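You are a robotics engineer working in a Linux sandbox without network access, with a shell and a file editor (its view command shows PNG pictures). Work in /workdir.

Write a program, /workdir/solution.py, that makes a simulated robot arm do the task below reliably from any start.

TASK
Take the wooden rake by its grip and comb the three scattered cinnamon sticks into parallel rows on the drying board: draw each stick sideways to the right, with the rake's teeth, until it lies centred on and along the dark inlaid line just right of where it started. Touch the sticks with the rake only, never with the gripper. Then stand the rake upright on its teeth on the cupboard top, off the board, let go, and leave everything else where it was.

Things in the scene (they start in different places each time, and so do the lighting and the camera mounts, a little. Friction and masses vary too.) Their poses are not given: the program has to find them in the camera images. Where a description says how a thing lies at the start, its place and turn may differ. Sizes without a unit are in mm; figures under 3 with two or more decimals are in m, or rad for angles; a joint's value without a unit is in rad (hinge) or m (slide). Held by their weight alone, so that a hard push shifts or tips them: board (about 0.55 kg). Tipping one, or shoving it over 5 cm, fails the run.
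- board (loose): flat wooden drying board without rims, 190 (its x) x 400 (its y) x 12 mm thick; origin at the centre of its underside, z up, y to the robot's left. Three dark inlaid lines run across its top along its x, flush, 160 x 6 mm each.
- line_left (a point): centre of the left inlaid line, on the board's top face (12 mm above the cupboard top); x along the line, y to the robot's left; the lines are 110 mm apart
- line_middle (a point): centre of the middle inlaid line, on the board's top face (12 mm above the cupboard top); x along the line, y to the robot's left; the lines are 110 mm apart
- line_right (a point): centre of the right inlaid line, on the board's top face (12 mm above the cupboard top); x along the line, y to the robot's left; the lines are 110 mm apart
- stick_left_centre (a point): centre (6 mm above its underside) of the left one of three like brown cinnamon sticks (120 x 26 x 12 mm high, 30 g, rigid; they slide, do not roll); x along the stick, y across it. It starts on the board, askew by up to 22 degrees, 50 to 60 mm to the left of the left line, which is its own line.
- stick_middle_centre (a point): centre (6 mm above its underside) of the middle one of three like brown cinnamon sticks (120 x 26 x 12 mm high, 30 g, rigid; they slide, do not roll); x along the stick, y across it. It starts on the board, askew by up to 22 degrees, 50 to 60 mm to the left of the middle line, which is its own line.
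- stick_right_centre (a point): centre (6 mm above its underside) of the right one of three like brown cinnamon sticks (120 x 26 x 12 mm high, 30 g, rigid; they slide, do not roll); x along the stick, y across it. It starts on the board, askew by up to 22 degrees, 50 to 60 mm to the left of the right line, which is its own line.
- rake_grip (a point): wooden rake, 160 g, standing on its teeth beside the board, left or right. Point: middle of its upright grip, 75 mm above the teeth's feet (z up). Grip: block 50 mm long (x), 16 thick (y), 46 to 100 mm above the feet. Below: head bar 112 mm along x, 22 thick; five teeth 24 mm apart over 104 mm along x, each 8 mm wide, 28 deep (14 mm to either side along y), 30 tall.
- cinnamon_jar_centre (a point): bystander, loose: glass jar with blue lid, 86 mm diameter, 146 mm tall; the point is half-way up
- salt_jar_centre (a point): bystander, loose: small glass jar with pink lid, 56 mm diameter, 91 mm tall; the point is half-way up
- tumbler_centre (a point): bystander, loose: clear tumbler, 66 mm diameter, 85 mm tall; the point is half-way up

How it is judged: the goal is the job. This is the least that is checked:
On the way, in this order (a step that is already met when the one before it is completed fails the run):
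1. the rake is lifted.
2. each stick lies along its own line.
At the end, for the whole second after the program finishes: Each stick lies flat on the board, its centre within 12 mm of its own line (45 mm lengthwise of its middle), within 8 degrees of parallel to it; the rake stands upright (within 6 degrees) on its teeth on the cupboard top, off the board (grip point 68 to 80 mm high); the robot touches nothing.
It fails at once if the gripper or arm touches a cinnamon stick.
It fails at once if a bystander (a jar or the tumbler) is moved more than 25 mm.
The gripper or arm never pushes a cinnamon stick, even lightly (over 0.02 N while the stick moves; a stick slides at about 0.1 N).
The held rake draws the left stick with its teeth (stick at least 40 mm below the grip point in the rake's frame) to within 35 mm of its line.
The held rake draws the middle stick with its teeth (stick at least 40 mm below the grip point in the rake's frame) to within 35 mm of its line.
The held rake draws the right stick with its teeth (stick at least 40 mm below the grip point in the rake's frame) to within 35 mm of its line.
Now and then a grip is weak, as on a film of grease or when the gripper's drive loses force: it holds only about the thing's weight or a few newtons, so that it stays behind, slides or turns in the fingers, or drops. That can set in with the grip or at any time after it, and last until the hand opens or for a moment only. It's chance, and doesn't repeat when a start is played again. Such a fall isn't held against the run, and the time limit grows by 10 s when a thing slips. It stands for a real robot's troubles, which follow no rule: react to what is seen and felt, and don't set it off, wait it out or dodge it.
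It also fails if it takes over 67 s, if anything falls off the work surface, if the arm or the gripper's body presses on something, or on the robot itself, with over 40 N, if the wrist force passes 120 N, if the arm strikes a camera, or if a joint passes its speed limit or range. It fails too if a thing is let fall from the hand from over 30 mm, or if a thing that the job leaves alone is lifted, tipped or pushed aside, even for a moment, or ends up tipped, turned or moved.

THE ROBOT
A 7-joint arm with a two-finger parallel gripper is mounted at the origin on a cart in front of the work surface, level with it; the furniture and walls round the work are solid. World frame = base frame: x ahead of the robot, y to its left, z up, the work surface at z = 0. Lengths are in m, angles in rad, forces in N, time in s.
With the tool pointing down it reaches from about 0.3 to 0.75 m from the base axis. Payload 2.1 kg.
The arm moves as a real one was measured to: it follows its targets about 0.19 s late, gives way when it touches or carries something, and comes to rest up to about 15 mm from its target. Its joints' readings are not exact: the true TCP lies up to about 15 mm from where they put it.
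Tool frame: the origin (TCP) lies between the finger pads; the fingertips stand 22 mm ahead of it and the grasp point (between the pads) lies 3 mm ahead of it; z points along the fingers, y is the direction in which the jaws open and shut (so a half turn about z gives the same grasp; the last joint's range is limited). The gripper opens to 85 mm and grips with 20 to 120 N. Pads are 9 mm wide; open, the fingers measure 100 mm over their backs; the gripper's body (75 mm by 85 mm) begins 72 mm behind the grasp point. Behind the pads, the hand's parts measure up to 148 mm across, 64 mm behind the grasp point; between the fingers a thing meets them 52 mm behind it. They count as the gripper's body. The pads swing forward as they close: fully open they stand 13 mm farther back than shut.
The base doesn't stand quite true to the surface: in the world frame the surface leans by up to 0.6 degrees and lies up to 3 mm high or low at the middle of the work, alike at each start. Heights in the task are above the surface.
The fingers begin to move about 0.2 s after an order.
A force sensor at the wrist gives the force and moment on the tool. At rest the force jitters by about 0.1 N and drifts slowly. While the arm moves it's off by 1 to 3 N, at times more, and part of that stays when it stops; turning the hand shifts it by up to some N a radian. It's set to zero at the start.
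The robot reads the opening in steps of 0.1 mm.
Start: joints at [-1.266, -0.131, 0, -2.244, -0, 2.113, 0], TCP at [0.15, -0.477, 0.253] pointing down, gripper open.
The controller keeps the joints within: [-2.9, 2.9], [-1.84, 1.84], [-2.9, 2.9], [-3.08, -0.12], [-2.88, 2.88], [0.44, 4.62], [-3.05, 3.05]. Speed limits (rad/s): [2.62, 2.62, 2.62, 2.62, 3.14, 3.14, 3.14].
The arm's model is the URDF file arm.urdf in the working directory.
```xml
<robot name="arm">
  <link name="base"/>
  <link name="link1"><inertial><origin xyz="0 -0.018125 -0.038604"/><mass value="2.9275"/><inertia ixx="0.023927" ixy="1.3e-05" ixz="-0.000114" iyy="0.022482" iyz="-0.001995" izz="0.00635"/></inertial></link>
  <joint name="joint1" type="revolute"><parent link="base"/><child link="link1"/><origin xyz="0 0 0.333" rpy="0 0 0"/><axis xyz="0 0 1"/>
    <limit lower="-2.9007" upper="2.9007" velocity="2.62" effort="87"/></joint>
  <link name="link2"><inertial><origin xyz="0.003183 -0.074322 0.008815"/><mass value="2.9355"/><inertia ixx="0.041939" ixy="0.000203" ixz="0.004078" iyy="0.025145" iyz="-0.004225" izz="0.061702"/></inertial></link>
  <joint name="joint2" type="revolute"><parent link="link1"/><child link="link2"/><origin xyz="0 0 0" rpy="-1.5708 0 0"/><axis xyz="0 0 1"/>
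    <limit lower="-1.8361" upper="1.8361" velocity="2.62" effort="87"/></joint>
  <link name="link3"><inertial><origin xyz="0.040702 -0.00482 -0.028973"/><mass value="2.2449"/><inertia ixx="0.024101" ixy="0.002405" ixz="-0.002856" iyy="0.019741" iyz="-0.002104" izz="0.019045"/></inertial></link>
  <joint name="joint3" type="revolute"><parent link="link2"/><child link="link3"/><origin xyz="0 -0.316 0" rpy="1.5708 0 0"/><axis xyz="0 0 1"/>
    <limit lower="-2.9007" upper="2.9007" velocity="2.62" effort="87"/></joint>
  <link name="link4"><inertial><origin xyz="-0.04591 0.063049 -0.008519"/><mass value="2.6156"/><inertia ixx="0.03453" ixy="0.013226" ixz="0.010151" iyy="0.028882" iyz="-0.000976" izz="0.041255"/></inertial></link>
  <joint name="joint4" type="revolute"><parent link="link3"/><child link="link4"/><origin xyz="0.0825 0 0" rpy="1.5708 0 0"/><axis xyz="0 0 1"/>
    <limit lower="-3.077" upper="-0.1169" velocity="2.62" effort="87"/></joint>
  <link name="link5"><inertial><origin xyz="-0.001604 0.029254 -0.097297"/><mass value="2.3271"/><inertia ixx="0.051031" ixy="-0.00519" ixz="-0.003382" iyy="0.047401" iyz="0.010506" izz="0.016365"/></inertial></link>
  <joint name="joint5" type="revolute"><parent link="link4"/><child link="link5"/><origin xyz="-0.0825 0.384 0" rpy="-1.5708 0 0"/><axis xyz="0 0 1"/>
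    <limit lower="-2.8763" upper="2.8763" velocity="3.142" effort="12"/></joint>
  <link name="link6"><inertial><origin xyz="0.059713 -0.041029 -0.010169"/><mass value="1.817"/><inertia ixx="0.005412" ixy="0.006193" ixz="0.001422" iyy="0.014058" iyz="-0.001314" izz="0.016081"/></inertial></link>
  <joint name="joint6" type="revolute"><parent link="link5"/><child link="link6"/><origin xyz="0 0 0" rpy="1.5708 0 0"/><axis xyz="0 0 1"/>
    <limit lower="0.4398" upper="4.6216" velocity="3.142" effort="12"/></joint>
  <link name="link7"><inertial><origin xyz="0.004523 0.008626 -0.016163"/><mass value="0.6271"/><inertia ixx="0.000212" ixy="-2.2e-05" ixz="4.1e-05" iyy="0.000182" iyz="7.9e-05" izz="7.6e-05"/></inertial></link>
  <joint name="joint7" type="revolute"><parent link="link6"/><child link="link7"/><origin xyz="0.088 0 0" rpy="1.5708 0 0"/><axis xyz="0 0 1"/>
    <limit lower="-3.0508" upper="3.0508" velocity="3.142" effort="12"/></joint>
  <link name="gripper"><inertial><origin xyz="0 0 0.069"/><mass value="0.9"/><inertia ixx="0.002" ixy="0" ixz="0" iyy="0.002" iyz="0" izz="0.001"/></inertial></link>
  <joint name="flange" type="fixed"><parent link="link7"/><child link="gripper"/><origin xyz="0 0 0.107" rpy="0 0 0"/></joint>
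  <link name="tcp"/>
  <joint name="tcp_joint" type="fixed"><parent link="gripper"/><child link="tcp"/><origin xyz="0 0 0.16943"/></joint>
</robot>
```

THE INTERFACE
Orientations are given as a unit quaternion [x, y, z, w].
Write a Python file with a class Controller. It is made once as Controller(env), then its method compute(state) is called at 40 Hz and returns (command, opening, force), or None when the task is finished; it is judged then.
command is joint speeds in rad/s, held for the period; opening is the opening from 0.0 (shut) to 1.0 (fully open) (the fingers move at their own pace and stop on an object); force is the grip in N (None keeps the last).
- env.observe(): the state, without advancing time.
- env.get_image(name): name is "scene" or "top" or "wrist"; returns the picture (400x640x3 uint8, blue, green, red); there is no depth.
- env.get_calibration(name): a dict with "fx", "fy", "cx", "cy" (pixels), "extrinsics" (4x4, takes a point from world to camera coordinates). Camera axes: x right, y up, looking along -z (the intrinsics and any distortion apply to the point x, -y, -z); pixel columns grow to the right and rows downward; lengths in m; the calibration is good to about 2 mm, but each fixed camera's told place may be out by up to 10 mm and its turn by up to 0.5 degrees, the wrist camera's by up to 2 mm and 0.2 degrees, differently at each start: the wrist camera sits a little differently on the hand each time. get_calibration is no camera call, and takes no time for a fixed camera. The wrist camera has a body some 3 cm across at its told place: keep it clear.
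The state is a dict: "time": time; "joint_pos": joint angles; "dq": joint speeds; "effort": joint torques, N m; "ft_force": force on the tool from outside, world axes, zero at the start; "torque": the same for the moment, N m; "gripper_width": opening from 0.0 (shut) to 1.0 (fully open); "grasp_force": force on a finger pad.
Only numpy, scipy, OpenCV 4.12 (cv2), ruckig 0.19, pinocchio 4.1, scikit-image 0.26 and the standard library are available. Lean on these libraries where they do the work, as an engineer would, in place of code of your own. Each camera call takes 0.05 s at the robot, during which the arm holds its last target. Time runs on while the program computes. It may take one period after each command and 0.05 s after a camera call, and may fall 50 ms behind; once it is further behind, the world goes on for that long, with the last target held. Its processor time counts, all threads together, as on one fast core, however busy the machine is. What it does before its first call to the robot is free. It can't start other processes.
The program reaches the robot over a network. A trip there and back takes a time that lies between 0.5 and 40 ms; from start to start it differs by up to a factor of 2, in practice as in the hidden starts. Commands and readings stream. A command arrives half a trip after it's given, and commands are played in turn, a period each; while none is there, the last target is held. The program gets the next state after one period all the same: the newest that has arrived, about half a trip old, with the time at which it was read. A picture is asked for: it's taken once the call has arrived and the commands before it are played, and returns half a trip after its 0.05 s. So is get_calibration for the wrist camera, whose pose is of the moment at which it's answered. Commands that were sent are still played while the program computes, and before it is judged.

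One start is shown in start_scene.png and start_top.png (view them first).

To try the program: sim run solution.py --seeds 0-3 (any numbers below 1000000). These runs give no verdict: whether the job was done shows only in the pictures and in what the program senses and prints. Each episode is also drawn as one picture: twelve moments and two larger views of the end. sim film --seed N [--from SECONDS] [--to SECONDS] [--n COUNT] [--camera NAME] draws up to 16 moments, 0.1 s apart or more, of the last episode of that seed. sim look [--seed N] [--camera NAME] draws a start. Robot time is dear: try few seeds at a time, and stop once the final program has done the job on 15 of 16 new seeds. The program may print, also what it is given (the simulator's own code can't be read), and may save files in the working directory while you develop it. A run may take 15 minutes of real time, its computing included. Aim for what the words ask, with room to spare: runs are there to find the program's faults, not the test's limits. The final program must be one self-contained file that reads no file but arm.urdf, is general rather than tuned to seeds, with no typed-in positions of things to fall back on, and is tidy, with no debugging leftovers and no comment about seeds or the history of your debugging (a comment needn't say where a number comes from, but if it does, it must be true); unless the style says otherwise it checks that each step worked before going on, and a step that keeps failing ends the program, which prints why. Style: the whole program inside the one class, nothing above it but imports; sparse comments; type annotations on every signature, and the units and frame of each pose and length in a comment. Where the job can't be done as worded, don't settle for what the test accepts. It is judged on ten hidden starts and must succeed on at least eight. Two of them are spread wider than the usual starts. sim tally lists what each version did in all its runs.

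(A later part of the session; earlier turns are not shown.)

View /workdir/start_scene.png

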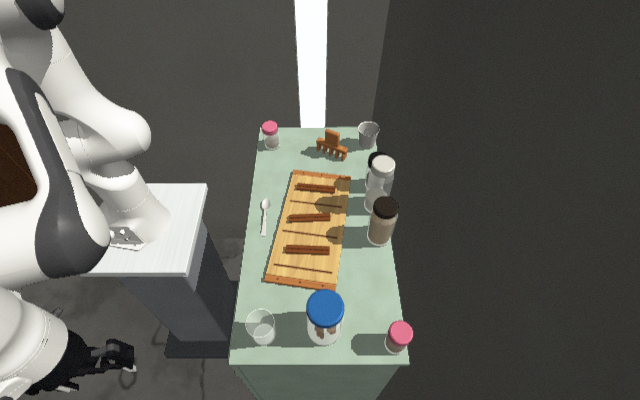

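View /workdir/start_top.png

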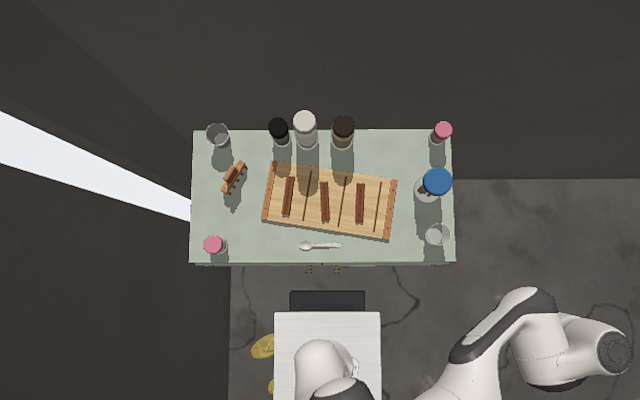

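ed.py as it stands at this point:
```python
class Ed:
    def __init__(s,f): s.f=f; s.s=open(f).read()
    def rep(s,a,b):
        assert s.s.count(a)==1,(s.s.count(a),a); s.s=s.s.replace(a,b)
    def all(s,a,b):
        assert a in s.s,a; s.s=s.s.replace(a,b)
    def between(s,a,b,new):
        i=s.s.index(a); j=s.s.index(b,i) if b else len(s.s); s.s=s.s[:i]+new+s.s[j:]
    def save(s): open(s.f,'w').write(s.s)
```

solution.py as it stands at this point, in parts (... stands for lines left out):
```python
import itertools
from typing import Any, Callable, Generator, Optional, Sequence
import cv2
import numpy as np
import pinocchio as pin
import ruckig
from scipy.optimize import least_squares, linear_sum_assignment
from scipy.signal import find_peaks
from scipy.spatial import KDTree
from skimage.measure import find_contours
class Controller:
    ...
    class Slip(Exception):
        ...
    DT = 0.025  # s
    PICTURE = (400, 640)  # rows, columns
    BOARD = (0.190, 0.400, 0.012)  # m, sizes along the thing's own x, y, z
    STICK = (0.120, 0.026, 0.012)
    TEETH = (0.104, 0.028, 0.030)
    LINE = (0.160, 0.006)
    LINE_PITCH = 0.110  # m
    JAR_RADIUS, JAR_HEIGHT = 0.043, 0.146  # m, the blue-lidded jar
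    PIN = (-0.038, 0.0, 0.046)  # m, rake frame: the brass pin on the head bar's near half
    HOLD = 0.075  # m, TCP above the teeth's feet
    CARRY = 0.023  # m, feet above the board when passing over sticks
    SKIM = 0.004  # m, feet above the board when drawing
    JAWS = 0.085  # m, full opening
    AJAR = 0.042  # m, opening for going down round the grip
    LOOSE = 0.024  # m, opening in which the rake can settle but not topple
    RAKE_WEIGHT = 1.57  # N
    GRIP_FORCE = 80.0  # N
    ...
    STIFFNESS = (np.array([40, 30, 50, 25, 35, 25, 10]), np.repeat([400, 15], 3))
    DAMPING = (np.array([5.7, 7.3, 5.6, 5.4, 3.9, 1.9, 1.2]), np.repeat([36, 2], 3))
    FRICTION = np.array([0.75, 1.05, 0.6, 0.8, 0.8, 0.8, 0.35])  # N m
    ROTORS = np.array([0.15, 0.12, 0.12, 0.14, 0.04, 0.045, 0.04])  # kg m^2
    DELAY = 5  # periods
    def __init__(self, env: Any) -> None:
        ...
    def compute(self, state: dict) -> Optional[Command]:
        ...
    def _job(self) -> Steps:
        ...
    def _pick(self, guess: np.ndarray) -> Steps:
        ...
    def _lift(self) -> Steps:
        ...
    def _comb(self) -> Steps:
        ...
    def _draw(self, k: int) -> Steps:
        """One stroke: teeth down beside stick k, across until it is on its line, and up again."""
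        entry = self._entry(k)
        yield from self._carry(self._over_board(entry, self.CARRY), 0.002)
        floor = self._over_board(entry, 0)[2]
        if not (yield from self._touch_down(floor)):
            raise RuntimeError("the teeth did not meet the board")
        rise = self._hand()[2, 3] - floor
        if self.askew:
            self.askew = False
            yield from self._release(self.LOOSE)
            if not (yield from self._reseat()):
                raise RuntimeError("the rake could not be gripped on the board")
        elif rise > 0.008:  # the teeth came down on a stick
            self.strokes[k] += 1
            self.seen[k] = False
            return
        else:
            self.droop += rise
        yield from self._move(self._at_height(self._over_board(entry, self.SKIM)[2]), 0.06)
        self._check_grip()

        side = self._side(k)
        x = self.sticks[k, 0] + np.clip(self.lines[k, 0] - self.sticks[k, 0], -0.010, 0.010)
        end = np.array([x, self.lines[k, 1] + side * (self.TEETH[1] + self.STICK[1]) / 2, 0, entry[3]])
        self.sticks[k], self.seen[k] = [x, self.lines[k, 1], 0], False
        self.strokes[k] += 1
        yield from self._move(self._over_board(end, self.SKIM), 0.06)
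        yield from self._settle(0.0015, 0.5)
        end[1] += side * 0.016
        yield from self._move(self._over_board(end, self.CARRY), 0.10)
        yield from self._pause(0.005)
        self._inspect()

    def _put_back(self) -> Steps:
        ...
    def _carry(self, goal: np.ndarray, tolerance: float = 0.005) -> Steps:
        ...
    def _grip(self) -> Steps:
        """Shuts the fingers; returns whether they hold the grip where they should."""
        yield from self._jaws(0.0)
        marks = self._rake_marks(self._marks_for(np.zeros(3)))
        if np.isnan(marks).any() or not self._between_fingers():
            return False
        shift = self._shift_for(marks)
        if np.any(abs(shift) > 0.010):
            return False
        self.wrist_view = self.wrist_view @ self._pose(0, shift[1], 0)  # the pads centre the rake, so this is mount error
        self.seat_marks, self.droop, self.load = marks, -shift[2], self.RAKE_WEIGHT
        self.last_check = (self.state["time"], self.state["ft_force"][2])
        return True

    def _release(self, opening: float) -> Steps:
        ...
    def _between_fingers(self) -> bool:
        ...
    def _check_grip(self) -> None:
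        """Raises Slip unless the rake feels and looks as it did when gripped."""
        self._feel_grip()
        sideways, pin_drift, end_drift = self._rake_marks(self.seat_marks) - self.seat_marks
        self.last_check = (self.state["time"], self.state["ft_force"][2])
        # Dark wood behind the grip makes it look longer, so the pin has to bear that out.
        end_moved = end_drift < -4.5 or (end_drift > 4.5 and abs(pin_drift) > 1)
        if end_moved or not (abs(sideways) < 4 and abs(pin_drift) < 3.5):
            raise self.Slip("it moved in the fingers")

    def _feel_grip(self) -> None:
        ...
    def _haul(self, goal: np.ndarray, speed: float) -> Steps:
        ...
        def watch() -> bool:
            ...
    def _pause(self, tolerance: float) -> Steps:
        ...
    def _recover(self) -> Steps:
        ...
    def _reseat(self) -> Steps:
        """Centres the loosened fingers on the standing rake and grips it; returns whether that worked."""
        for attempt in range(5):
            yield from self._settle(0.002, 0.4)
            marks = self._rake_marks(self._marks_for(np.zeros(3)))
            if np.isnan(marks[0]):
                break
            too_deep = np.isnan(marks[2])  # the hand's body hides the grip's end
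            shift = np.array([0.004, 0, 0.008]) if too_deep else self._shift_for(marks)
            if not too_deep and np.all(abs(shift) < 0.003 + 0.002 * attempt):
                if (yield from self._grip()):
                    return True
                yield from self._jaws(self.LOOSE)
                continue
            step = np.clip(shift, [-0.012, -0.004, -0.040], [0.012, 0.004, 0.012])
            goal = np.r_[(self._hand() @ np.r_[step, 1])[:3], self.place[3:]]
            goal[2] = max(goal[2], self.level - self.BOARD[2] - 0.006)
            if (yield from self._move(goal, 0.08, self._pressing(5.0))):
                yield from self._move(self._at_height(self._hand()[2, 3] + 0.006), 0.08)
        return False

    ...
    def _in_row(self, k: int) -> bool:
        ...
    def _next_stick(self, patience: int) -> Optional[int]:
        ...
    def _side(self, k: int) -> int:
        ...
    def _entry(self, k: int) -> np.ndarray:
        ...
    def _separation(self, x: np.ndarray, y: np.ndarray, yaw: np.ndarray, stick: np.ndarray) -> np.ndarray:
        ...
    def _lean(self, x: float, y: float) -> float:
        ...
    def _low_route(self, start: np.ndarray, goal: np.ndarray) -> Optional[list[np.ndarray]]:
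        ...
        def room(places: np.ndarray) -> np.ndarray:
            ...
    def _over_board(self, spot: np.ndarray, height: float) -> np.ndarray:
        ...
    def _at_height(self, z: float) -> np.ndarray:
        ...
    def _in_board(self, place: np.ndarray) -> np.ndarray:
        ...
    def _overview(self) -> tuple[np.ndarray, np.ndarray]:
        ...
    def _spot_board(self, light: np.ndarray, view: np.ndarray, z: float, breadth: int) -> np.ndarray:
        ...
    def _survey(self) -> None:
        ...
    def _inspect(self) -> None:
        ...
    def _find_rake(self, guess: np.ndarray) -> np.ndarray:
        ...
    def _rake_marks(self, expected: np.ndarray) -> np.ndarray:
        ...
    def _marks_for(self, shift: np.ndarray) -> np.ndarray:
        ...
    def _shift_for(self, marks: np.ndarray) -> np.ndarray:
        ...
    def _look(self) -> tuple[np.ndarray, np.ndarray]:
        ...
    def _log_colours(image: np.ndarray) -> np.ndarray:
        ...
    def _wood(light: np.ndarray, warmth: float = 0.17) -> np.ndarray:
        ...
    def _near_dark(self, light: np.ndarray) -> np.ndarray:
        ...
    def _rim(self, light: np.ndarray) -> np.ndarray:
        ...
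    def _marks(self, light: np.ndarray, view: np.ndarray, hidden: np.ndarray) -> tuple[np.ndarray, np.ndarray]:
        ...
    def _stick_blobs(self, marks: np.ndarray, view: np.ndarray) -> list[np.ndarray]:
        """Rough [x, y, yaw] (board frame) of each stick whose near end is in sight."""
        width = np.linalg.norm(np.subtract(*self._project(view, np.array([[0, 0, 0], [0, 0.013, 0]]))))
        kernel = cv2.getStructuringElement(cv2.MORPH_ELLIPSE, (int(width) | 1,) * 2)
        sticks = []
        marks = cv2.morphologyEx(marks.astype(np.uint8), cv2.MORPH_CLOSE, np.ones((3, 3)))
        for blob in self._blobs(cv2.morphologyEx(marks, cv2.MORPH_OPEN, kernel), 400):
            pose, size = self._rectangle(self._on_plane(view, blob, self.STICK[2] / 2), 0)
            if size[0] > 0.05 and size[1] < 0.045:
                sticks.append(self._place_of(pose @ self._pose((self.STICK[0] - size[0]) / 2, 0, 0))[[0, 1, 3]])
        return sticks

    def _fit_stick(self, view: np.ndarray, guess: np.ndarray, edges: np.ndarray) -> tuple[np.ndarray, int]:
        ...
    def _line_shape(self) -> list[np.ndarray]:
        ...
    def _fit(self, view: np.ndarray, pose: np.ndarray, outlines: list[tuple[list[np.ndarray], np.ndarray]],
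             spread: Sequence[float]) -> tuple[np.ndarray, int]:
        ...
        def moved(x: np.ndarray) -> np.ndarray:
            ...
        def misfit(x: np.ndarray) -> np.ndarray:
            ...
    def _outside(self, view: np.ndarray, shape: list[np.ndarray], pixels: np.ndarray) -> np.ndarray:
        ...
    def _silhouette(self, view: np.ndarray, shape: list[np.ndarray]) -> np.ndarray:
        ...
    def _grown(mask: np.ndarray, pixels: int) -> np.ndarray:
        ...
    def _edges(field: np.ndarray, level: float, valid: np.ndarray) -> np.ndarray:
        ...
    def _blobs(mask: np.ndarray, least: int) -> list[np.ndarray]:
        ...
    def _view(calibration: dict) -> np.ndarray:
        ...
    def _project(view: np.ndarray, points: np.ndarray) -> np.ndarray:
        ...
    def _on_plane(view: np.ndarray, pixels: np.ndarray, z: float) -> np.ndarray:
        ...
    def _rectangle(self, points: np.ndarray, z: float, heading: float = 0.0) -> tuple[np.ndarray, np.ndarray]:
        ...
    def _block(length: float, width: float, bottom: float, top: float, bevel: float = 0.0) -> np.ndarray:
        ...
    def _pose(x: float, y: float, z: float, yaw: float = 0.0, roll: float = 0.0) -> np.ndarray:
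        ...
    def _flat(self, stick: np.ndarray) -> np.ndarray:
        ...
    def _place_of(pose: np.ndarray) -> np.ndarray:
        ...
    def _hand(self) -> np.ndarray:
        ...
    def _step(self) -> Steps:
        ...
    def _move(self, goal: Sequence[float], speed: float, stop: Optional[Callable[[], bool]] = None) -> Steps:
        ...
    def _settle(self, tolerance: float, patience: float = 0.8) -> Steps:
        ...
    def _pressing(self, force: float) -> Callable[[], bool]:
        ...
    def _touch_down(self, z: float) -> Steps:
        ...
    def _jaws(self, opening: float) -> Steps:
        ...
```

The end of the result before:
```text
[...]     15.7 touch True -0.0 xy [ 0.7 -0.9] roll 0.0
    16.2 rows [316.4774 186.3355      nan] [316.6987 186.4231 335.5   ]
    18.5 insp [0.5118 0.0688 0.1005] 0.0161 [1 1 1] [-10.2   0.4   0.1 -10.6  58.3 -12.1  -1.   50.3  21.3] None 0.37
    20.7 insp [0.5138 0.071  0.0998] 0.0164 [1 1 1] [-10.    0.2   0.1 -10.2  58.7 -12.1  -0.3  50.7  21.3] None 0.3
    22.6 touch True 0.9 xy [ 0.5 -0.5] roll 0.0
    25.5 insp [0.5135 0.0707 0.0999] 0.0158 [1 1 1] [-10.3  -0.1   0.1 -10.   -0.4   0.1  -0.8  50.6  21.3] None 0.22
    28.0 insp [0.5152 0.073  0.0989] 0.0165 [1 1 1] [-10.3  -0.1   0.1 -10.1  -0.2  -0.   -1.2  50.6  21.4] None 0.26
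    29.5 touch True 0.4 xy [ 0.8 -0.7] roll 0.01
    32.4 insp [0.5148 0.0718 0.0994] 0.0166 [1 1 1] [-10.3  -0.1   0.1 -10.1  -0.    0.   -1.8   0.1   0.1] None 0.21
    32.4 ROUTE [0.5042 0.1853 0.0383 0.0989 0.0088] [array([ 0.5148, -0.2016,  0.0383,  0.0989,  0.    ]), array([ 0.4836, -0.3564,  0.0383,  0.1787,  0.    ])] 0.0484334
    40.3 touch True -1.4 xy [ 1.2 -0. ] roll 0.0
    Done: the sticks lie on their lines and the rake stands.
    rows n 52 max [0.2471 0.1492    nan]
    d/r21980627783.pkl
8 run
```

```bash
cd /workdir; python - <<'E'
from ed import Ed
e=Ed('solution.py')
e.between("        marks = self._rake_marks(self._marks_for(np.zeros(3)))\n        if np.isnan(marks).any() or","        self.wrist_view = self.wrist_view @",'''        expected = self._marks_for(np.zeros(3))
        off = self._rake_marks(expected) - expected
        if not (self._between_fingers() and abs(off[0]) < 9 and abs(off[1]) < 16):
            return False
        if not abs(off[2] - off[1]) < 6:  # the far end is lost against its background
            off[2] = off[1]
        marks = expected + off
        shift = self._shift_for(marks)
''')
e.between("        # Dark wood behind","        if end_moved",'''        end_moved = abs(end_drift) > 4.5 and abs(pin_drift) > 1  # alone, the end is fooled by dark wood behind it
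''')
e.rep("elif rise > 0.008:  # the teeth came down on a stick","elif rise > 0.008 and not self.strokes[k]:  # the teeth came down on a stick")
e.rep('''            if size[0] > 0.05 and size[1] < 0.045:''','''            cut_off = blob[:, 0].min() < 5 or blob[:, 0].max() > self.PICTURE[1] - 6
            if size[0] > 0.05 and size[1] < 0.045 and not cut_off:''')
e.save()
E
cat -n solution.py; awk 'length>120' solution.py | wc -l
```

```text
     1	import itertools
     2	from typing import Any, Callable, Generator, Optional, Sequence
     3	
     4	import cv2
     5	import numpy as np
     6	import pinocchio as pin
     7	import ruckig
     8	from scipy.optimize import least_squares, linear_sum_assignment
     9	from scipy.signal import find_peaks
    10	from scipy.spatial import KDTree
    11	from skimage.measure import find_contours
    12	
    13	
    14	class Controller:
    15	    """Combs three cinnamon sticks onto the lines of a board with a rake.
    16	
    17	    Units are m, rad, N and s; poses are 4x4 and in the world frame unless noted. The rake frame has
    18	    its origin amid the teeth's feet, the board frame on the middle of the board's top face. A "place"
    19	    is [x, y, z, yaw, roll] (world) of the rake frame as the hand would hold it. A "view" is a 3x4
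    20	    matrix from m to pixels.
    21	    """
    22	
    23	    class Slip(Exception):
    24	        """The rake no longer sits firmly where it was gripped."""
    25	
    26	    Command = tuple[np.ndarray, float, float]
    27	    Steps = Generator[Command, None, Any]
    28	
    29	    DT = 0.025  # s
    30	    PICTURE = (400, 640)  # rows, columns
    31	    BOARD = (0.190, 0.400, 0.012)  # m, sizes along the thing's own x, y, z
    32	    STICK = (0.120, 0.026, 0.012)
    33	    TEETH = (0.104, 0.028, 0.030)
    34	    LINE = (0.160, 0.006)
    35	    LINE_PITCH = 0.110  # m
    36	    JAR_RADIUS, JAR_HEIGHT = 0.043, 0.146  # m, the blue-lidded jar
    37	    PIN = (-0.038, 0.0, 0.046)  # m, rake frame: the brass pin on the head bar's near half
    38	    HOLD = 0.075  # m, TCP above the teeth's feet
    39	    CARRY = 0.023  # m, feet above the board when passing over sticks
    40	    SKIM = 0.004  # m, feet above the board when drawing
    41	    JAWS = 0.085  # m, full opening
    42	    AJAR = 0.042  # m, opening for going down round the grip
    43	    LOOSE = 0.024  # m, opening in which the rake can settle but not topple
    44	    RAKE_WEIGHT = 1.57  # N
    45	    GRIP_FORCE = 80.0  # N
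    46	    # The arm's servo, as fitted to logged motion: joint terms, then flange terms (shift, turn).
    47	    STIFFNESS = (np.array([40, 30, 50, 25, 35, 25, 10]), np.repeat([400, 15], 3))
    48	    DAMPING = (np.array([5.7, 7.3, 5.6, 5.4, 3.9, 1.9, 1.2]), np.repeat([36, 2], 3))
    49	    FRICTION = np.array([0.75, 1.05, 0.6, 0.8, 0.8, 0.8, 0.35])  # N m
    50	    ROTORS = np.array([0.15, 0.12, 0.12, 0.14, 0.04, 0.045, 0.04])  # kg m^2
    51	    DELAY = 5  # periods
    52	
    53	    def __init__(self, env: Any) -> None:
    54	        self.env = env
    55	        self.model = pin.buildModelFromUrdf("arm.urdf")
    56	        self.data = self.model.createData()
    57	        self.tcp = self.model.getFrameId("tcp")
    58	        self.flange = self.model.getFrameId("gripper")
    59	        self.model.armature = self.ROTORS
    60	        self.tcp_in_rake = self._pose(0, 0, self.HOLD, 0, np.pi)
    61	        self.board_shape = [self._block(*self.BOARD[:2], -self.BOARD[2], 0)]
    62	        self.stick_shape = [self._block(*self.STICK[:2], 0, self.STICK[2], bevel=0.003)]
    63	        self.rake_shape = [self._block(0.050, 0.016, 0.036, 0.100, bevel=0.0045),
    64	                           self._block(0.112, 0.022, 0.030, 0.046, bevel=0.0025)]
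    65	        tooth = np.r_[self._block(0.0075, 0.0265, 0, 0), self._block(0.008, 0.028, 0.030, 0.030)]
    66	        self.rake_shape += [tooth + [0.024 * i, 0, 0] for i in range(-2, 3)]
    67	
    68	        self.state = env.observe()
    69	        self.q_ref = np.array(self.state["joint_pos"])
    70	        self.q_sent = self.q_ref.copy()
    71	        self.q_past = [self.q_ref.copy()] * (self.DELAY + 1)
    72	        self.q_trim = np.zeros(7)
    73	        self.load = 0.0  # N, weight in the hand
    74	        self.place = self._place_of(self._hand())
    75	        self.opening = self.JAWS
    76	        self.wrist_view = self._view(env.get_calibration("wrist")) @ self._hand()  # from the held-rake frame
    77	
    78	        self.board = np.eye(4)
    79	        self.level = 0.0  # m, world z of the board's top, last measured under the hand
    80	        self.lines = np.zeros((3, 2))  # m, [x, y] in the board frame, right to left
    81	        self.sticks = np.zeros((3, 3))  # [x, y, yaw] in the board frame, right to left
    82	        self.seen = np.zeros(3, bool)  # measured since it could last have moved
    83	        self.strokes = np.zeros(3, int)
    84	        self.jar: Optional[np.ndarray] = None  # m, [x, y] in the board frame
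    85	        self.clutter = np.zeros((0, 2))  # m, world [x, y] of all that is not bare cupboard top, board or rake
    86	        self.home = np.zeros(5)  # place where the rake stood
    87	
    88	        self.seat_marks = self._marks_for(np.zeros(3))  # pixels: how the rake looked when it was gripped
    89	        self.droop = 0.0  # m by which the feet hang lower than planned
    90	        self.askew = False  # the rake was last gripped on ground that may be uneven
    91	        self.last_check = (0.0, 0.0)  # s and N: time and upward force at the last look at the grip
    92	        self.steps = self._job()
    93	
    94	    def compute(self, state: dict) -> Optional[Command]:
    95	        self.state = state
    96	        try:
    97	            return next(self.steps, None)
    98	        except RuntimeError as error:
    99	            print(f"Stopped: {error}")
   100	            return None
   101	
   102	    # ---- the job ----
   103	
   104	    def _job(self) -> Steps:
   105	        rake, clutter = self._overview()
   106	        above = self._place_of(self.board)
   107	        yield from self._move([above[0], above[1], self.place[2], above[3], 0], 0.45)
   108	        yield from self._settle(0.01)
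   109	        self._survey()
   110	        guess = self._place_of(self.board @ rake)
   111	        guess[2] = self.level - self.BOARD[2]
   112	        self.home = yield from self._pick(guess)
   113	        self.home[2] -= self.droop
   114	        self.clutter = (clutter - rake[:2, 3]) @ self.board[:2, :2].T + self.home[:2]
   115	
   116	        lifted = False
   117	        for _ in range(5):
   118	            try:
   119	                if not lifted:
   120	                    yield from self._lift()
   121	                    lifted = True
   122	                yield from self._comb()
   123	                yield from self._put_back()
   124	                break
   125	            except self.Slip as slip:
   126	                print(f"The rake slipped ({slip}); gripping it anew.")
   127	                yield from self._recover()
   128	        else:
   129	            raise RuntimeError("the rake keeps slipping")
   130	
   131	        yield from self._move(self._at_height(self.home[2] + 0.115), 0.18)
   132	        yield from self._settle(0.01)
   133	        self._find_rake(self.home)
   134	        if self._next_stick(patience=99) is not None:
   135	            raise RuntimeError("a stick would not go onto its line")
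   136	        print("Done: the sticks lie on their lines and the rake stands.")
   137	
   138	    def _pick(self, guess: np.ndarray) -> Steps:
   139	        """Finds the rake standing near the place `guess` and grips it; returns its place."""
   140	        for _ in range(3):
   141	            vantage = self._place_of(self._pose(*guess) @ self._pose(0, -0.025 * np.sign(self._in_board(guess)[1]), 0.115))
   142	            yield from self._move(self._at_height(max(self.place[2], vantage[2])), 0.20)
   143	            self.opening = self.AJAR
   144	            yield from self._move(vantage, 0.35)
   145	            yield from self._settle(0.01)
   146	            guess = self._find_rake(guess)
   147	            yield from self._move(guess + [0, 0, 0.065, 0, 0], 0.20)
   148	            yield from self._settle(0.003)
   149	            guess = self._find_rake(guess)
   150	            if (yield from self._move(guess, 0.10, self._pressing(6.0))):
   151	                continue
   152	            yield from self._settle(0.002)
   153	            if (yield from self._grip()):
   154	                return guess
   155	            yield from self._jaws(self.AJAR)
   156	        raise RuntimeError("the rake could not be gripped")
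   157	
   158	    def _lift(self) -> Steps:
   159	        """Lifts the rake well clear, once the grip has proved itself just above the cupboard top."""
   160	        yield from self._haul(self._at_height(self.home[2] + 0.022), 0.15)
   161	        yield from self._pause(0.006)
   162	        yield from self._haul(self._at_height(self.home[2] + 0.060), 0.15)
   163	
   164	    def _comb(self) -> Steps:
   165	        while (k := self._next_stick(patience=4)) is not None:
   166	            for aside in (0.0, 0.04, -0.08):
   167	                yield from self._carry(self._over_board(self._entry(k) + [0, aside, 0, 0], self.CARRY))
   168	                self._inspect()
   169	                if self.seen[k]:
   170	                    break
   171	            else:
   172	                self.strokes[k] += 2
   173	                continue
   174	            if not self._in_row(k):
   175	                yield from self._draw(k)
   176	
   177	    def _draw(self, k: int) -> Steps:
   178	        """One stroke: teeth down beside stick k, across until it is on its line, and up again."""
   179	        entry = self._entry(k)
   180	        yield from self._carry(self._over_board(entry, self.CARRY), 0.002)
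   181	        floor = self._over_board(entry, 0)[2]
   182	        if not (yield from self._touch_down(floor)):
   183	            raise RuntimeError("the teeth did not meet the board")
   184	        rise = self._hand()[2, 3] - floor
   185	        if self.askew:
   186	            self.askew = False
   187	            yield from self._release(self.LOOSE)
   188	            if not (yield from self._reseat()):
   189	                raise RuntimeError("the rake could not be gripped on the board")
   190	        elif rise > 0.008 and not self.strokes[k]:  # the teeth came down on a stick
   191	            self.strokes[k] += 1
   192	            self.seen[k] = False
   193	            return
   194	        else:
   195	            self.droop += rise
   196	        yield from self._move(self._at_height(self._over_board(entry, self.SKIM)[2]), 0.06)
   197	        self._check_grip()
   198	
   199	        side = self._side(k)
   200	        x = self.sticks[k, 0] + np.clip(self.lines[k, 0] - self.sticks[k, 0], -0.010, 0.010)
   201	        end = np.array([x, self.lines[k, 1] + side * (self.TEETH[1] + self.STICK[1]) / 2, 0, entry[3]])
   202	        self.sticks[k], self.seen[k] = [x, self.lines[k, 1], 0], False
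   203	        self.strokes[k] += 1
   204	        yield from self._move(self._over_board(end, self.SKIM), 0.06)
   205	        yield from self._settle(0.0015, 0.5)
   206	        end[1] += side * 0.016
   207	        yield from self._move(self._over_board(end, self.CARRY), 0.10)
   208	        yield from self._pause(0.005)
   209	        self._inspect()
   210	
   211	    def _put_back(self) -> Steps:
   212	        yield from self._carry(np.r_[self.home[:2], self._over_board(np.zeros(4), self.CARRY)[2], self.home[3:]], 0.003)
   213	        if not (yield from self._touch_down(self.home[2] + self.droop)):
   214	            raise RuntimeError("the teeth did not meet the cupboard top")
   215	        yield from self._release(self.AJAR)
   216	
   217	    def _carry(self, goal: np.ndarray, tolerance: float = 0.005) -> Steps:
   218	        """Takes the rake to a place, low where possible: if it slips there, it stays between the fingers."""
   219	        route = self._low_route(self._at_height(goal[2]), goal)
   220	        if route is None:
   221	            height = self.level - self.BOARD[2] + self.JAR_HEIGHT + 0.020
   222	            route = [self._at_height(height), np.r_[goal[:2], height, goal[3:]], goal]
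   223	        elif abs(self.place[2] - goal[2]) > 0.006:
   224	            route.insert(0, self._at_height(goal[2]))
   225	        for place in route:
   226	            yield from self._haul(place, 0.14)
   227	        yield from self._pause(tolerance)
   228	
   229	    # ---- holding the rake ----
   230	
   231	    def _grip(self) -> Steps:
   232	        """Shuts the fingers; returns whether they hold the grip where they should."""
   233	        yield from self._jaws(0.0)
   234	        expected = self._marks_for(np.zeros(3))
   235	        off = self._rake_marks(expected) - expected
   236	        if not (self._between_fingers() and abs(off[0]) < 9 and abs(off[1]) < 16):
   237	            return False
   238	        if not abs(off[2] - off[1]) < 6:  # the far end is lost against its background
   239	            off[2] = off[1]
   240	        marks = expected + off
   241	        shift = self._shift_for(marks)
   242	        self.wrist_view = self.wrist_view @ self._pose(0, shift[1], 0)  # the pads centre the rake, so this is mount error
   243	        self.seat_marks, self.droop, self.load = marks, -shift[2], self.RAKE_WEIGHT
   244	        self.last_check = (self.state["time"], self.state["ft_force"][2])
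   245	        return True
   246	
   247	    def _release(self, opening: float) -> Steps:
   248	        """Takes the pressure off the teeth, then opens the fingers to `opening` m."""
   249	        self.load = 0.0
   250	        yield from self._move(self._at_height(self._hand()[2, 3]), 0.06)
   251	        yield from self._jaws(opening)
   252	
   253	    def _between_fingers(self) -> bool:
   254	        return 0.008 < self.state["gripper_width"] * self.JAWS < 0.020
   255	
   256	    def _check_grip(self) -> None:
   257	        """Raises Slip unless the rake feels and looks as it did when gripped."""
   258	        self._feel_grip()
   259	        sideways, pin_drift, end_drift = self._rake_marks(self.seat_marks) - self.seat_marks
   260	        self.last_check = (self.state["time"], self.state["ft_force"][2])
   261	        end_moved = abs(end_drift) > 4.5 and abs(pin_drift) > 1  # alone, the end is fooled by dark wood behind it
   262	        if end_moved or not (abs(sideways) < 4 and abs(pin_drift) < 3.5):
   263	            raise self.Slip("it moved in the fingers")
   264	
   265	    def _feel_grip(self) -> None:
   266	        if not self._between_fingers():
   267	            raise self.Slip("it left the fingers")
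   268	        if self.state["grasp_force"] < 0.3 * self.GRIP_FORCE:
   269	            raise self.Slip("the grip went weak")
   270	
   271	    def _haul(self, goal: np.ndarray, speed: float) -> Steps:
   272	        """Moves to a place (m/s), looking at the grip now and then and whenever the load changes."""
   273	        def watch() -> bool:
   274	            self._feel_grip()
   275	            age, jolt = self.state["time"] - self.last_check[0], self.state["ft_force"][2] - self.last_check[1]
< truncated lines 276-569 >
...ue, green, red = cv2.split(light)
   570	        return (red - blue > warmth) & (green - blue > 0.11) & (red > np.log(24))
   571	
   572	    def _near_dark(self, light: np.ndarray) -> np.ndarray:
   573	        return self._grown(light[..., 2] < np.log(22), 3)
   574	
   575	    def _rim(self, light: np.ndarray) -> np.ndarray:
   576	        """Pixels where wood borders on the green cupboard top."""
   577	        blue, green, red = cv2.split(light)
   578	        cupboard = (green - red > 0.02) & (green - blue > 0.02) & (green > np.log(30))
   579	        wood = cv2.morphologyEx(self._wood(light).astype(np.uint8), cv2.MORPH_OPEN, np.ones((5, 5)))
   580	        return self._edges(red - blue, 0.2, self._grown(cupboard, 3) & self._grown(wood, 2) & ~self._near_dark(light))[::2]
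   581	
   582	    def _marks(self, light: np.ndarray, view: np.ndarray, hidden: np.ndarray) -> tuple[np.ndarray, np.ndarray]:
   583	        """Mask and edge pixels of the sticks and lines; `view` is from the board frame."""
   584	        field = self._silhouette(view, [self._block(self.BOARD[0], self.BOARD[1] - 0.044, 0, 0)])
   585	        valid = cv2.erode(field & self._wood(light), np.ones((5, 5))).astype(bool) & ~hidden
   586	        if valid.sum() < 3000:
   587	            raise RuntimeError("the board has gone out of sight")
   588	        redness = light[..., 2] - light[..., 1]
   589	        shades = np.sort(redness[valid])
   590	        levels = np.arange(0, 0.75 * np.percentile(shades, 96), 0.005)
   591	        common = np.searchsorted(shades, levels + 0.01) - np.searchsorted(shades, levels - 0.01) > 0.04 * len(shades)
   592	        level = levels[common].max(initial=0) + 0.04  # bare board is of one shade, or paler where overexposed
   593	        return (redness > level) & valid, self._edges(redness, level, valid)
   594	
   595	    def _stick_blobs(self, marks: np.ndarray, view: np.ndarray) -> list[np.ndarray]:
   596	        """Rough [x, y, yaw] (board frame) of each stick whose near end is in sight."""
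   597	        width = np.linalg.norm(np.subtract(*self._project(view, np.array([[0, 0, 0], [0, 0.013, 0]]))))
   598	        kernel = cv2.getStructuringElement(cv2.MORPH_ELLIPSE, (int(width) | 1,) * 2)
   599	        sticks = []
   600	        marks = cv2.morphologyEx(marks.astype(np.uint8), cv2.MORPH_CLOSE, np.ones((3, 3)))
   601	        for blob in self._blobs(cv2.morphologyEx(marks, cv2.MORPH_OPEN, kernel), 400):
   602	            pose, size = self._rectangle(self._on_plane(view, blob, self.STICK[2] / 2), 0)
   603	            cut_off = blob[:, 0].min() < 5 or blob[:, 0].max() > self.PICTURE[1] - 6
   604	            if size[0] > 0.05 and size[1] < 0.045 and not cut_off:
   605	                sticks.append(self._place_of(pose @ self._pose((self.STICK[0] - size[0]) / 2, 0, 0))[[0, 1, 3]])
   606	        return sticks
   607	
   608	    def _fit_stick(self, view: np.ndarray, guess: np.ndarray, edges: np.ndarray) -> tuple[np.ndarray, int]:
   609	        edges = edges[self._outside(view @ self._flat(guess), self.stick_shape, edges) < 6]
   610	        pose, matched = self._fit(view, self._flat(guess), [(self.stick_shape, edges)], [0.004, 0.004, 0, 0, 0, 0.08])
   611	        return self._place_of(pose)[[0, 1, 3]], matched
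   612	
   613	    def _line_shape(self) -> list[np.ndarray]:
   614	        return [self._block(*self.LINE, 0, 0) + [x, y, 0] for x, y in self.lines]
   615	
   616	    def _fit(self, view: np.ndarray, pose: np.ndarray, outlines: list[tuple[list[np.ndarray], np.ndarray]],
   617	             spread: Sequence[float]) -> tuple[np.ndarray, int]:
   618	        """Moves a pose until its shapes' outlines meet their edge pixels; also counts the pixels met.
   619	
   620	        `spread` is the pose's uncertainty along and about its own axes (m, rad); 0 locks an axis.
   621	        """
   622	        free = np.flatnonzero(spread)
   623	
   624	        def moved(x: np.ndarray) -> np.ndarray:
   625	            step = np.zeros(6)
   626	            step[free] = x[:len(free)] * np.take(spread, free)
   627	            return pose @ pin.exp6(step).homogeneous
   628	
   629	        def misfit(x: np.ndarray) -> np.ndarray:
   630	            seen = view @ moved(x)
   631	            swell = x[len(free):]  # pixels by which thresholding moves each outline
   632	            return np.concatenate([self._outside(seen, shape, edges) - 0.5 * s
   633	                                   for (shape, edges), s in zip(outlines, swell)] + [x])
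   634	
   635	        x = np.zeros(len(free) + len(outlines))
   636	        for scale in (3.0, 0.7):
   637	            result = least_squares(misfit, x, loss="cauchy", f_scale=scale, max_nfev=10, ftol=2e-3)
   638	            x = result.x
   639	        return moved(x), int(np.sum(abs(result.fun[:-len(x)]) < 1.5))
   640	
   641	    def _outside(self, view: np.ndarray, shape: list[np.ndarray], pixels: np.ndarray) -> np.ndarray:
   642	        """Signed distance of pixels from the outline of a shape made of convex parts."""
   643	        distances = []
   644	        for part in shape:
   645	            corners = self._project(view, part)
   646	            hull = corners[cv2.convexHull(corners.astype(np.float32), returnPoints=False).ravel()]
   647	            sides = np.roll(hull, -1, axis=0) - hull
   648	            normals = sides[:, ::-1] * [1, -1] / np.hypot(*sides.T)[:, None]
   649	            distances.append((normals @ pixels.T - (hull * normals).sum(axis=1)[:, None]).max(axis=0))
   650	        return np.min(distances, axis=0)
   651	
   652	    def _silhouette(self, view: np.ndarray, shape: list[np.ndarray]) -> np.ndarray:
   653	        mask = np.zeros(self.PICTURE, np.uint8)
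   654	        for part in shape:
   655	            cv2.fillConvexPoly(mask, cv2.convexHull(self._project(view, part).round().astype(np.int32)), 1)
   656	        return mask
   657	
   658	    @staticmethod
   659	    def _grown(mask: np.ndarray, pixels: int) -> np.ndarray:
   660	        return cv2.dilate(mask.astype(np.uint8), np.ones((2 * pixels + 1,) * 2)) > 0
   661	
   662	    @staticmethod
   663	    def _edges(field: np.ndarray, level: float, valid: np.ndarray) -> np.ndarray:
   664	        """Sub-pixel [column, row] points where the field crosses the level."""
   665	        curves = [curve[::2, ::-1] for curve in find_contours(field, level, mask=valid) if len(curve) > 8]
   666	        return np.vstack(curves + [np.zeros((0, 2))])
   667	
   668	    @staticmethod
   669	    def _blobs(mask: np.ndarray, least: int) -> list[np.ndarray]:
   670	        """[column, row] pixels of each connected patch of over `least` pixels, largest first."""
   671	        _, labels, stats, _ = cv2.connectedComponentsWithStats(mask.astype(np.uint8))
   672	        areas = stats[1:, cv2.CC_STAT_AREA]
   673	        return [cv2.findNonZero((labels == i + 1).astype(np.uint8)).reshape(-1, 2)
   674	                for i in np.argsort(-areas) if areas[i] > least]
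   675	
   676	    # ---- geometry ----
   677	
   678	    @staticmethod
   679	    def _view(calibration: dict) -> np.ndarray:
   680	        lens = np.array([[calibration["fx"], 0, calibration["cx"]], [0, calibration["fy"], calibration["cy"]], [0, 0, 1]])
   681	        return lens @ np.diag([1, -1, -1]) @ np.array(calibration["extrinsics"])[:3]
   682	
   683	    @staticmethod
   684	    def _project(view: np.ndarray, points: np.ndarray) -> np.ndarray:
   685	        seen = points @ view[:, :3].T + view[:, 3]
   686	        return seen[:, :2] / seen[:, 2:]
   687	
   688	    @staticmethod
   689	    def _on_plane(view: np.ndarray, pixels: np.ndarray, z: float) -> np.ndarray:
   690	        """[x, y] (m, the view's frame) where the pixels' rays meet the plane at height z."""
   691	        plane = np.c_[view[:, :2], view[:, 2] * z + view[:, 3]]
   692	        points = np.c_[pixels, np.ones(len(pixels))] @ np.linalg.inv(plane).T
   693	        return points[:, :2] / points[:, 2:]
   694	
   695	    def _rectangle(self, points: np.ndarray, z: float, heading: float = 0.0) -> tuple[np.ndarray, np.ndarray]:
   696	        """Tightest rectangle round points: its pose at height z, long side along x and nearest `heading`, and size (m)."""
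   697	        centre, size, degrees = cv2.minAreaRect(points.astype(np.float32))
   698	        yaw = np.radians(degrees if size[0] > size[1] else degrees + 90)
   699	        return self._pose(*centre, z, yaw - np.pi * round((yaw - heading) / np.pi)), np.sort(size)[::-1]
   700	
   701	    @staticmethod
   702	    def _block(length: float, width: float, bottom: float, top: float, bevel: float = 0.0) -> np.ndarray:
   703	        """Corners (m) of a box centred on the z axis."""
   704	        half = np.array([length, width, top - bottom]) / 2
   705	        reaches = half - bevel * (1 - np.eye(3))
   706	        signs = np.array(list(itertools.product((-1, 1), repeat=3)))
   707	        return np.unique((signs[:, None] * reaches).reshape(-1, 3), axis=0) + [0, 0, (top + bottom) / 2]
   708	
   709	    @staticmethod
   710	    def _pose(x: float, y: float, z: float, yaw: float = 0.0, roll: float = 0.0) -> np.ndarray:
   711	        return pin.SE3(pin.rpy.rpyToMatrix(float(roll), 0.0, float(yaw)), np.array([x, y, z], float)).homogeneous
   712	
   713	    def _flat(self, stick: np.ndarray) -> np.ndarray:
   714	        return self._pose(stick[0], stick[1], 0, stick[2])
   715	
   716	    @staticmethod
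   717	    def _place_of(pose: np.ndarray) -> np.ndarray:
   718	        """The upright place nearest to a pose."""
   719	        return np.r_[pose[:3, 3], np.arctan2(pose[1, 0], pose[0, 0]), 0]
   720	
   721	    # ---- motion ----
   722	
   723	    def _hand(self) -> np.ndarray:
   724	        """Pose of the held-rake frame, by the joints' readings."""
   725	        pin.framesForwardKinematics(self.model, self.data, np.array(self.state["joint_pos"]))
   726	        return self.data.oMf[self.tcp].homogeneous @ np.linalg.inv(self.tcp_in_rake)
   727	
   728	    def _step(self) -> Steps:
   729	        """One period of tracking self.place, with the arm's lag, friction and sag made up for."""
   730	        if np.linalg.norm(self.state["ft_force"]) > 35:
   731	            raise RuntimeError("the hand ran into something")
   732	        goal = self._pose(*self.place) @ self.tcp_in_rake
   733	        q = self.q_ref.copy()
   734	        used = [0, 1, 3, 4, 5, 6]  # the elbow's swivel stays put
   735	        for _ in range(2):
   736	            jacobian = pin.computeFrameJacobian(self.model, self.data, q, self.tcp, pin.LOCAL_WORLD_ALIGNED)
   737	            now = pin.updateFramePlacement(self.model, self.data, self.tcp)
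   738	            error = np.r_[goal[:3, 3] - now.translation, pin.log3(goal[:3, :3] @ now.rotation.T)]
   739	            q[used] += np.linalg.solve(jacobian[:, used], error)
   740	        if np.any(q < self.model.lowerPositionLimit + 0.05) or np.any(q > self.model.upperPositionLimit - 0.05):
   741	            raise RuntimeError("a place is out of the arm's reach")
   742	        velocity = (q - self.q_ref) / self.DT
   743	        acceleration = np.clip((q - 2 * self.q_ref + self.q_past[-2]) / self.DT ** 2, -4, 4)
   744	        self.q_ref, self.q_past = q, self.q_past[1:] + [q]
   745	        behind = self.q_past[0] - self.state["joint_pos"]
   746	        self.q_trim = np.clip(self.q_trim + 1.5 * self.DT * np.clip(behind, -0.01, 0.01), -0.04, 0.04)
   747	
   748	        jacobian = pin.computeFrameJacobian(self.model, self.data, q, self.flange, pin.LOCAL_WORLD_ALIGNED)
   749	        stiffness, damping = (np.diag(joints) + jacobian.T * flange @ jacobian for joints, flange in (self.STIFFNESS, self.DAMPING))
   750	        heading = np.tanh(velocity / 0.01)
   751	        heading += (1 - abs(heading)) * 0.8 * np.tanh(behind / 0.002)
   752	        torque = pin.crba(self.model, self.data, q) @ acceleration + damping @ velocity
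   753	        torque += 0.9 * self.FRICTION * heading + jacobian[2] * self.load
   754	        target = q + self.q_trim + np.linalg.solve(stiffness, torque)
   755	        speed = np.clip((target - self.q_sent) / self.DT, -2.0, 2.0)
   756	        self.q_sent += speed * self.DT
   757	        yield speed, self.opening / self.JAWS, self.GRIP_FORCE
   758	
   759	    def _move(self, goal: Sequence[float], speed: float, stop: Optional[Callable[[], bool]] = None) -> Steps:
   760	        """Goes straight to a place at up to `speed` m/s; returns True if `stop` cut the move short."""
   761	        plan, path = ruckig.InputParameter(5), ruckig.Trajectory(5)
   762	        plan.current_position, plan.target_position = list(self.place), list(goal)
   763	        plan.max_velocity = [speed] * 3 + [min(1.2, 8 * speed)] * 2
   764	        plan.max_acceleration = [np.clip(3.5 * speed, 0.2, 0.8)] * 3 + [2.5] * 2
   765	        plan.max_jerk = [4.0] * 3 + [15.0] * 2
   766	        plan.synchronization = ruckig.Synchronization.Phase
   767	        ruckig.Ruckig(5).calculate(plan, path)
   768	        for t in np.arange(self.DT, path.duration + self.DT, self.DT):
   769	            if stop and stop():
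   770	                return True
   771	            self.place = np.array(path.at_time(min(t, path.duration))[0])
   772	            yield from self._step()
   773	        return False
   774	
   775	    def _settle(self, tolerance: float, patience: float = 0.8) -> Steps:
   776	        """Waits, `patience` s at most, until the hand rests within `tolerance` m of its place."""
   777	        for _ in range(round(patience / self.DT)):
   778	            yield from self._step()
   779	            if np.linalg.norm(self._hand()[:3, 3] - self.place[:3]) < tolerance and np.max(np.abs(self.state["dq"])) < 0.02:
   780	                return
   781	
   782	    def _pressing(self, force: float) -> Callable[[], bool]:
   783	        """A test for the upward force on the hand having grown by `force` N from now."""
   784	        rest = self.state["ft_force"][2]
   785	        return lambda: self.state["ft_force"][2] - rest > force
   786	
   787	    def _touch_down(self, z: float) -> Steps:
   788	        """Lowers the teeth onto something expected at world height z (m); returns whether they met it."""
   789	        touching = self._pressing(2.5)
   790	        return ((yield from self._move(self._at_height(z + 0.005), 0.06, touching))
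   791	                or (yield from self._move(self._at_height(z - 0.020), 0.018, touching)))
   792	
   793	    def _jaws(self, opening: float) -> Steps:
   794	        """Opens or shuts the fingers (m) and waits until they have stopped."""
   795	        self.opening = opening
   796	        widths = []
   797	        while len(widths) < 16 or (abs(widths[-1] - widths[-5]) > 0.003 and len(widths) < 60):
   798	            widths.append(self.state["gripper_width"])
   799	            yield from self._step()
15
```

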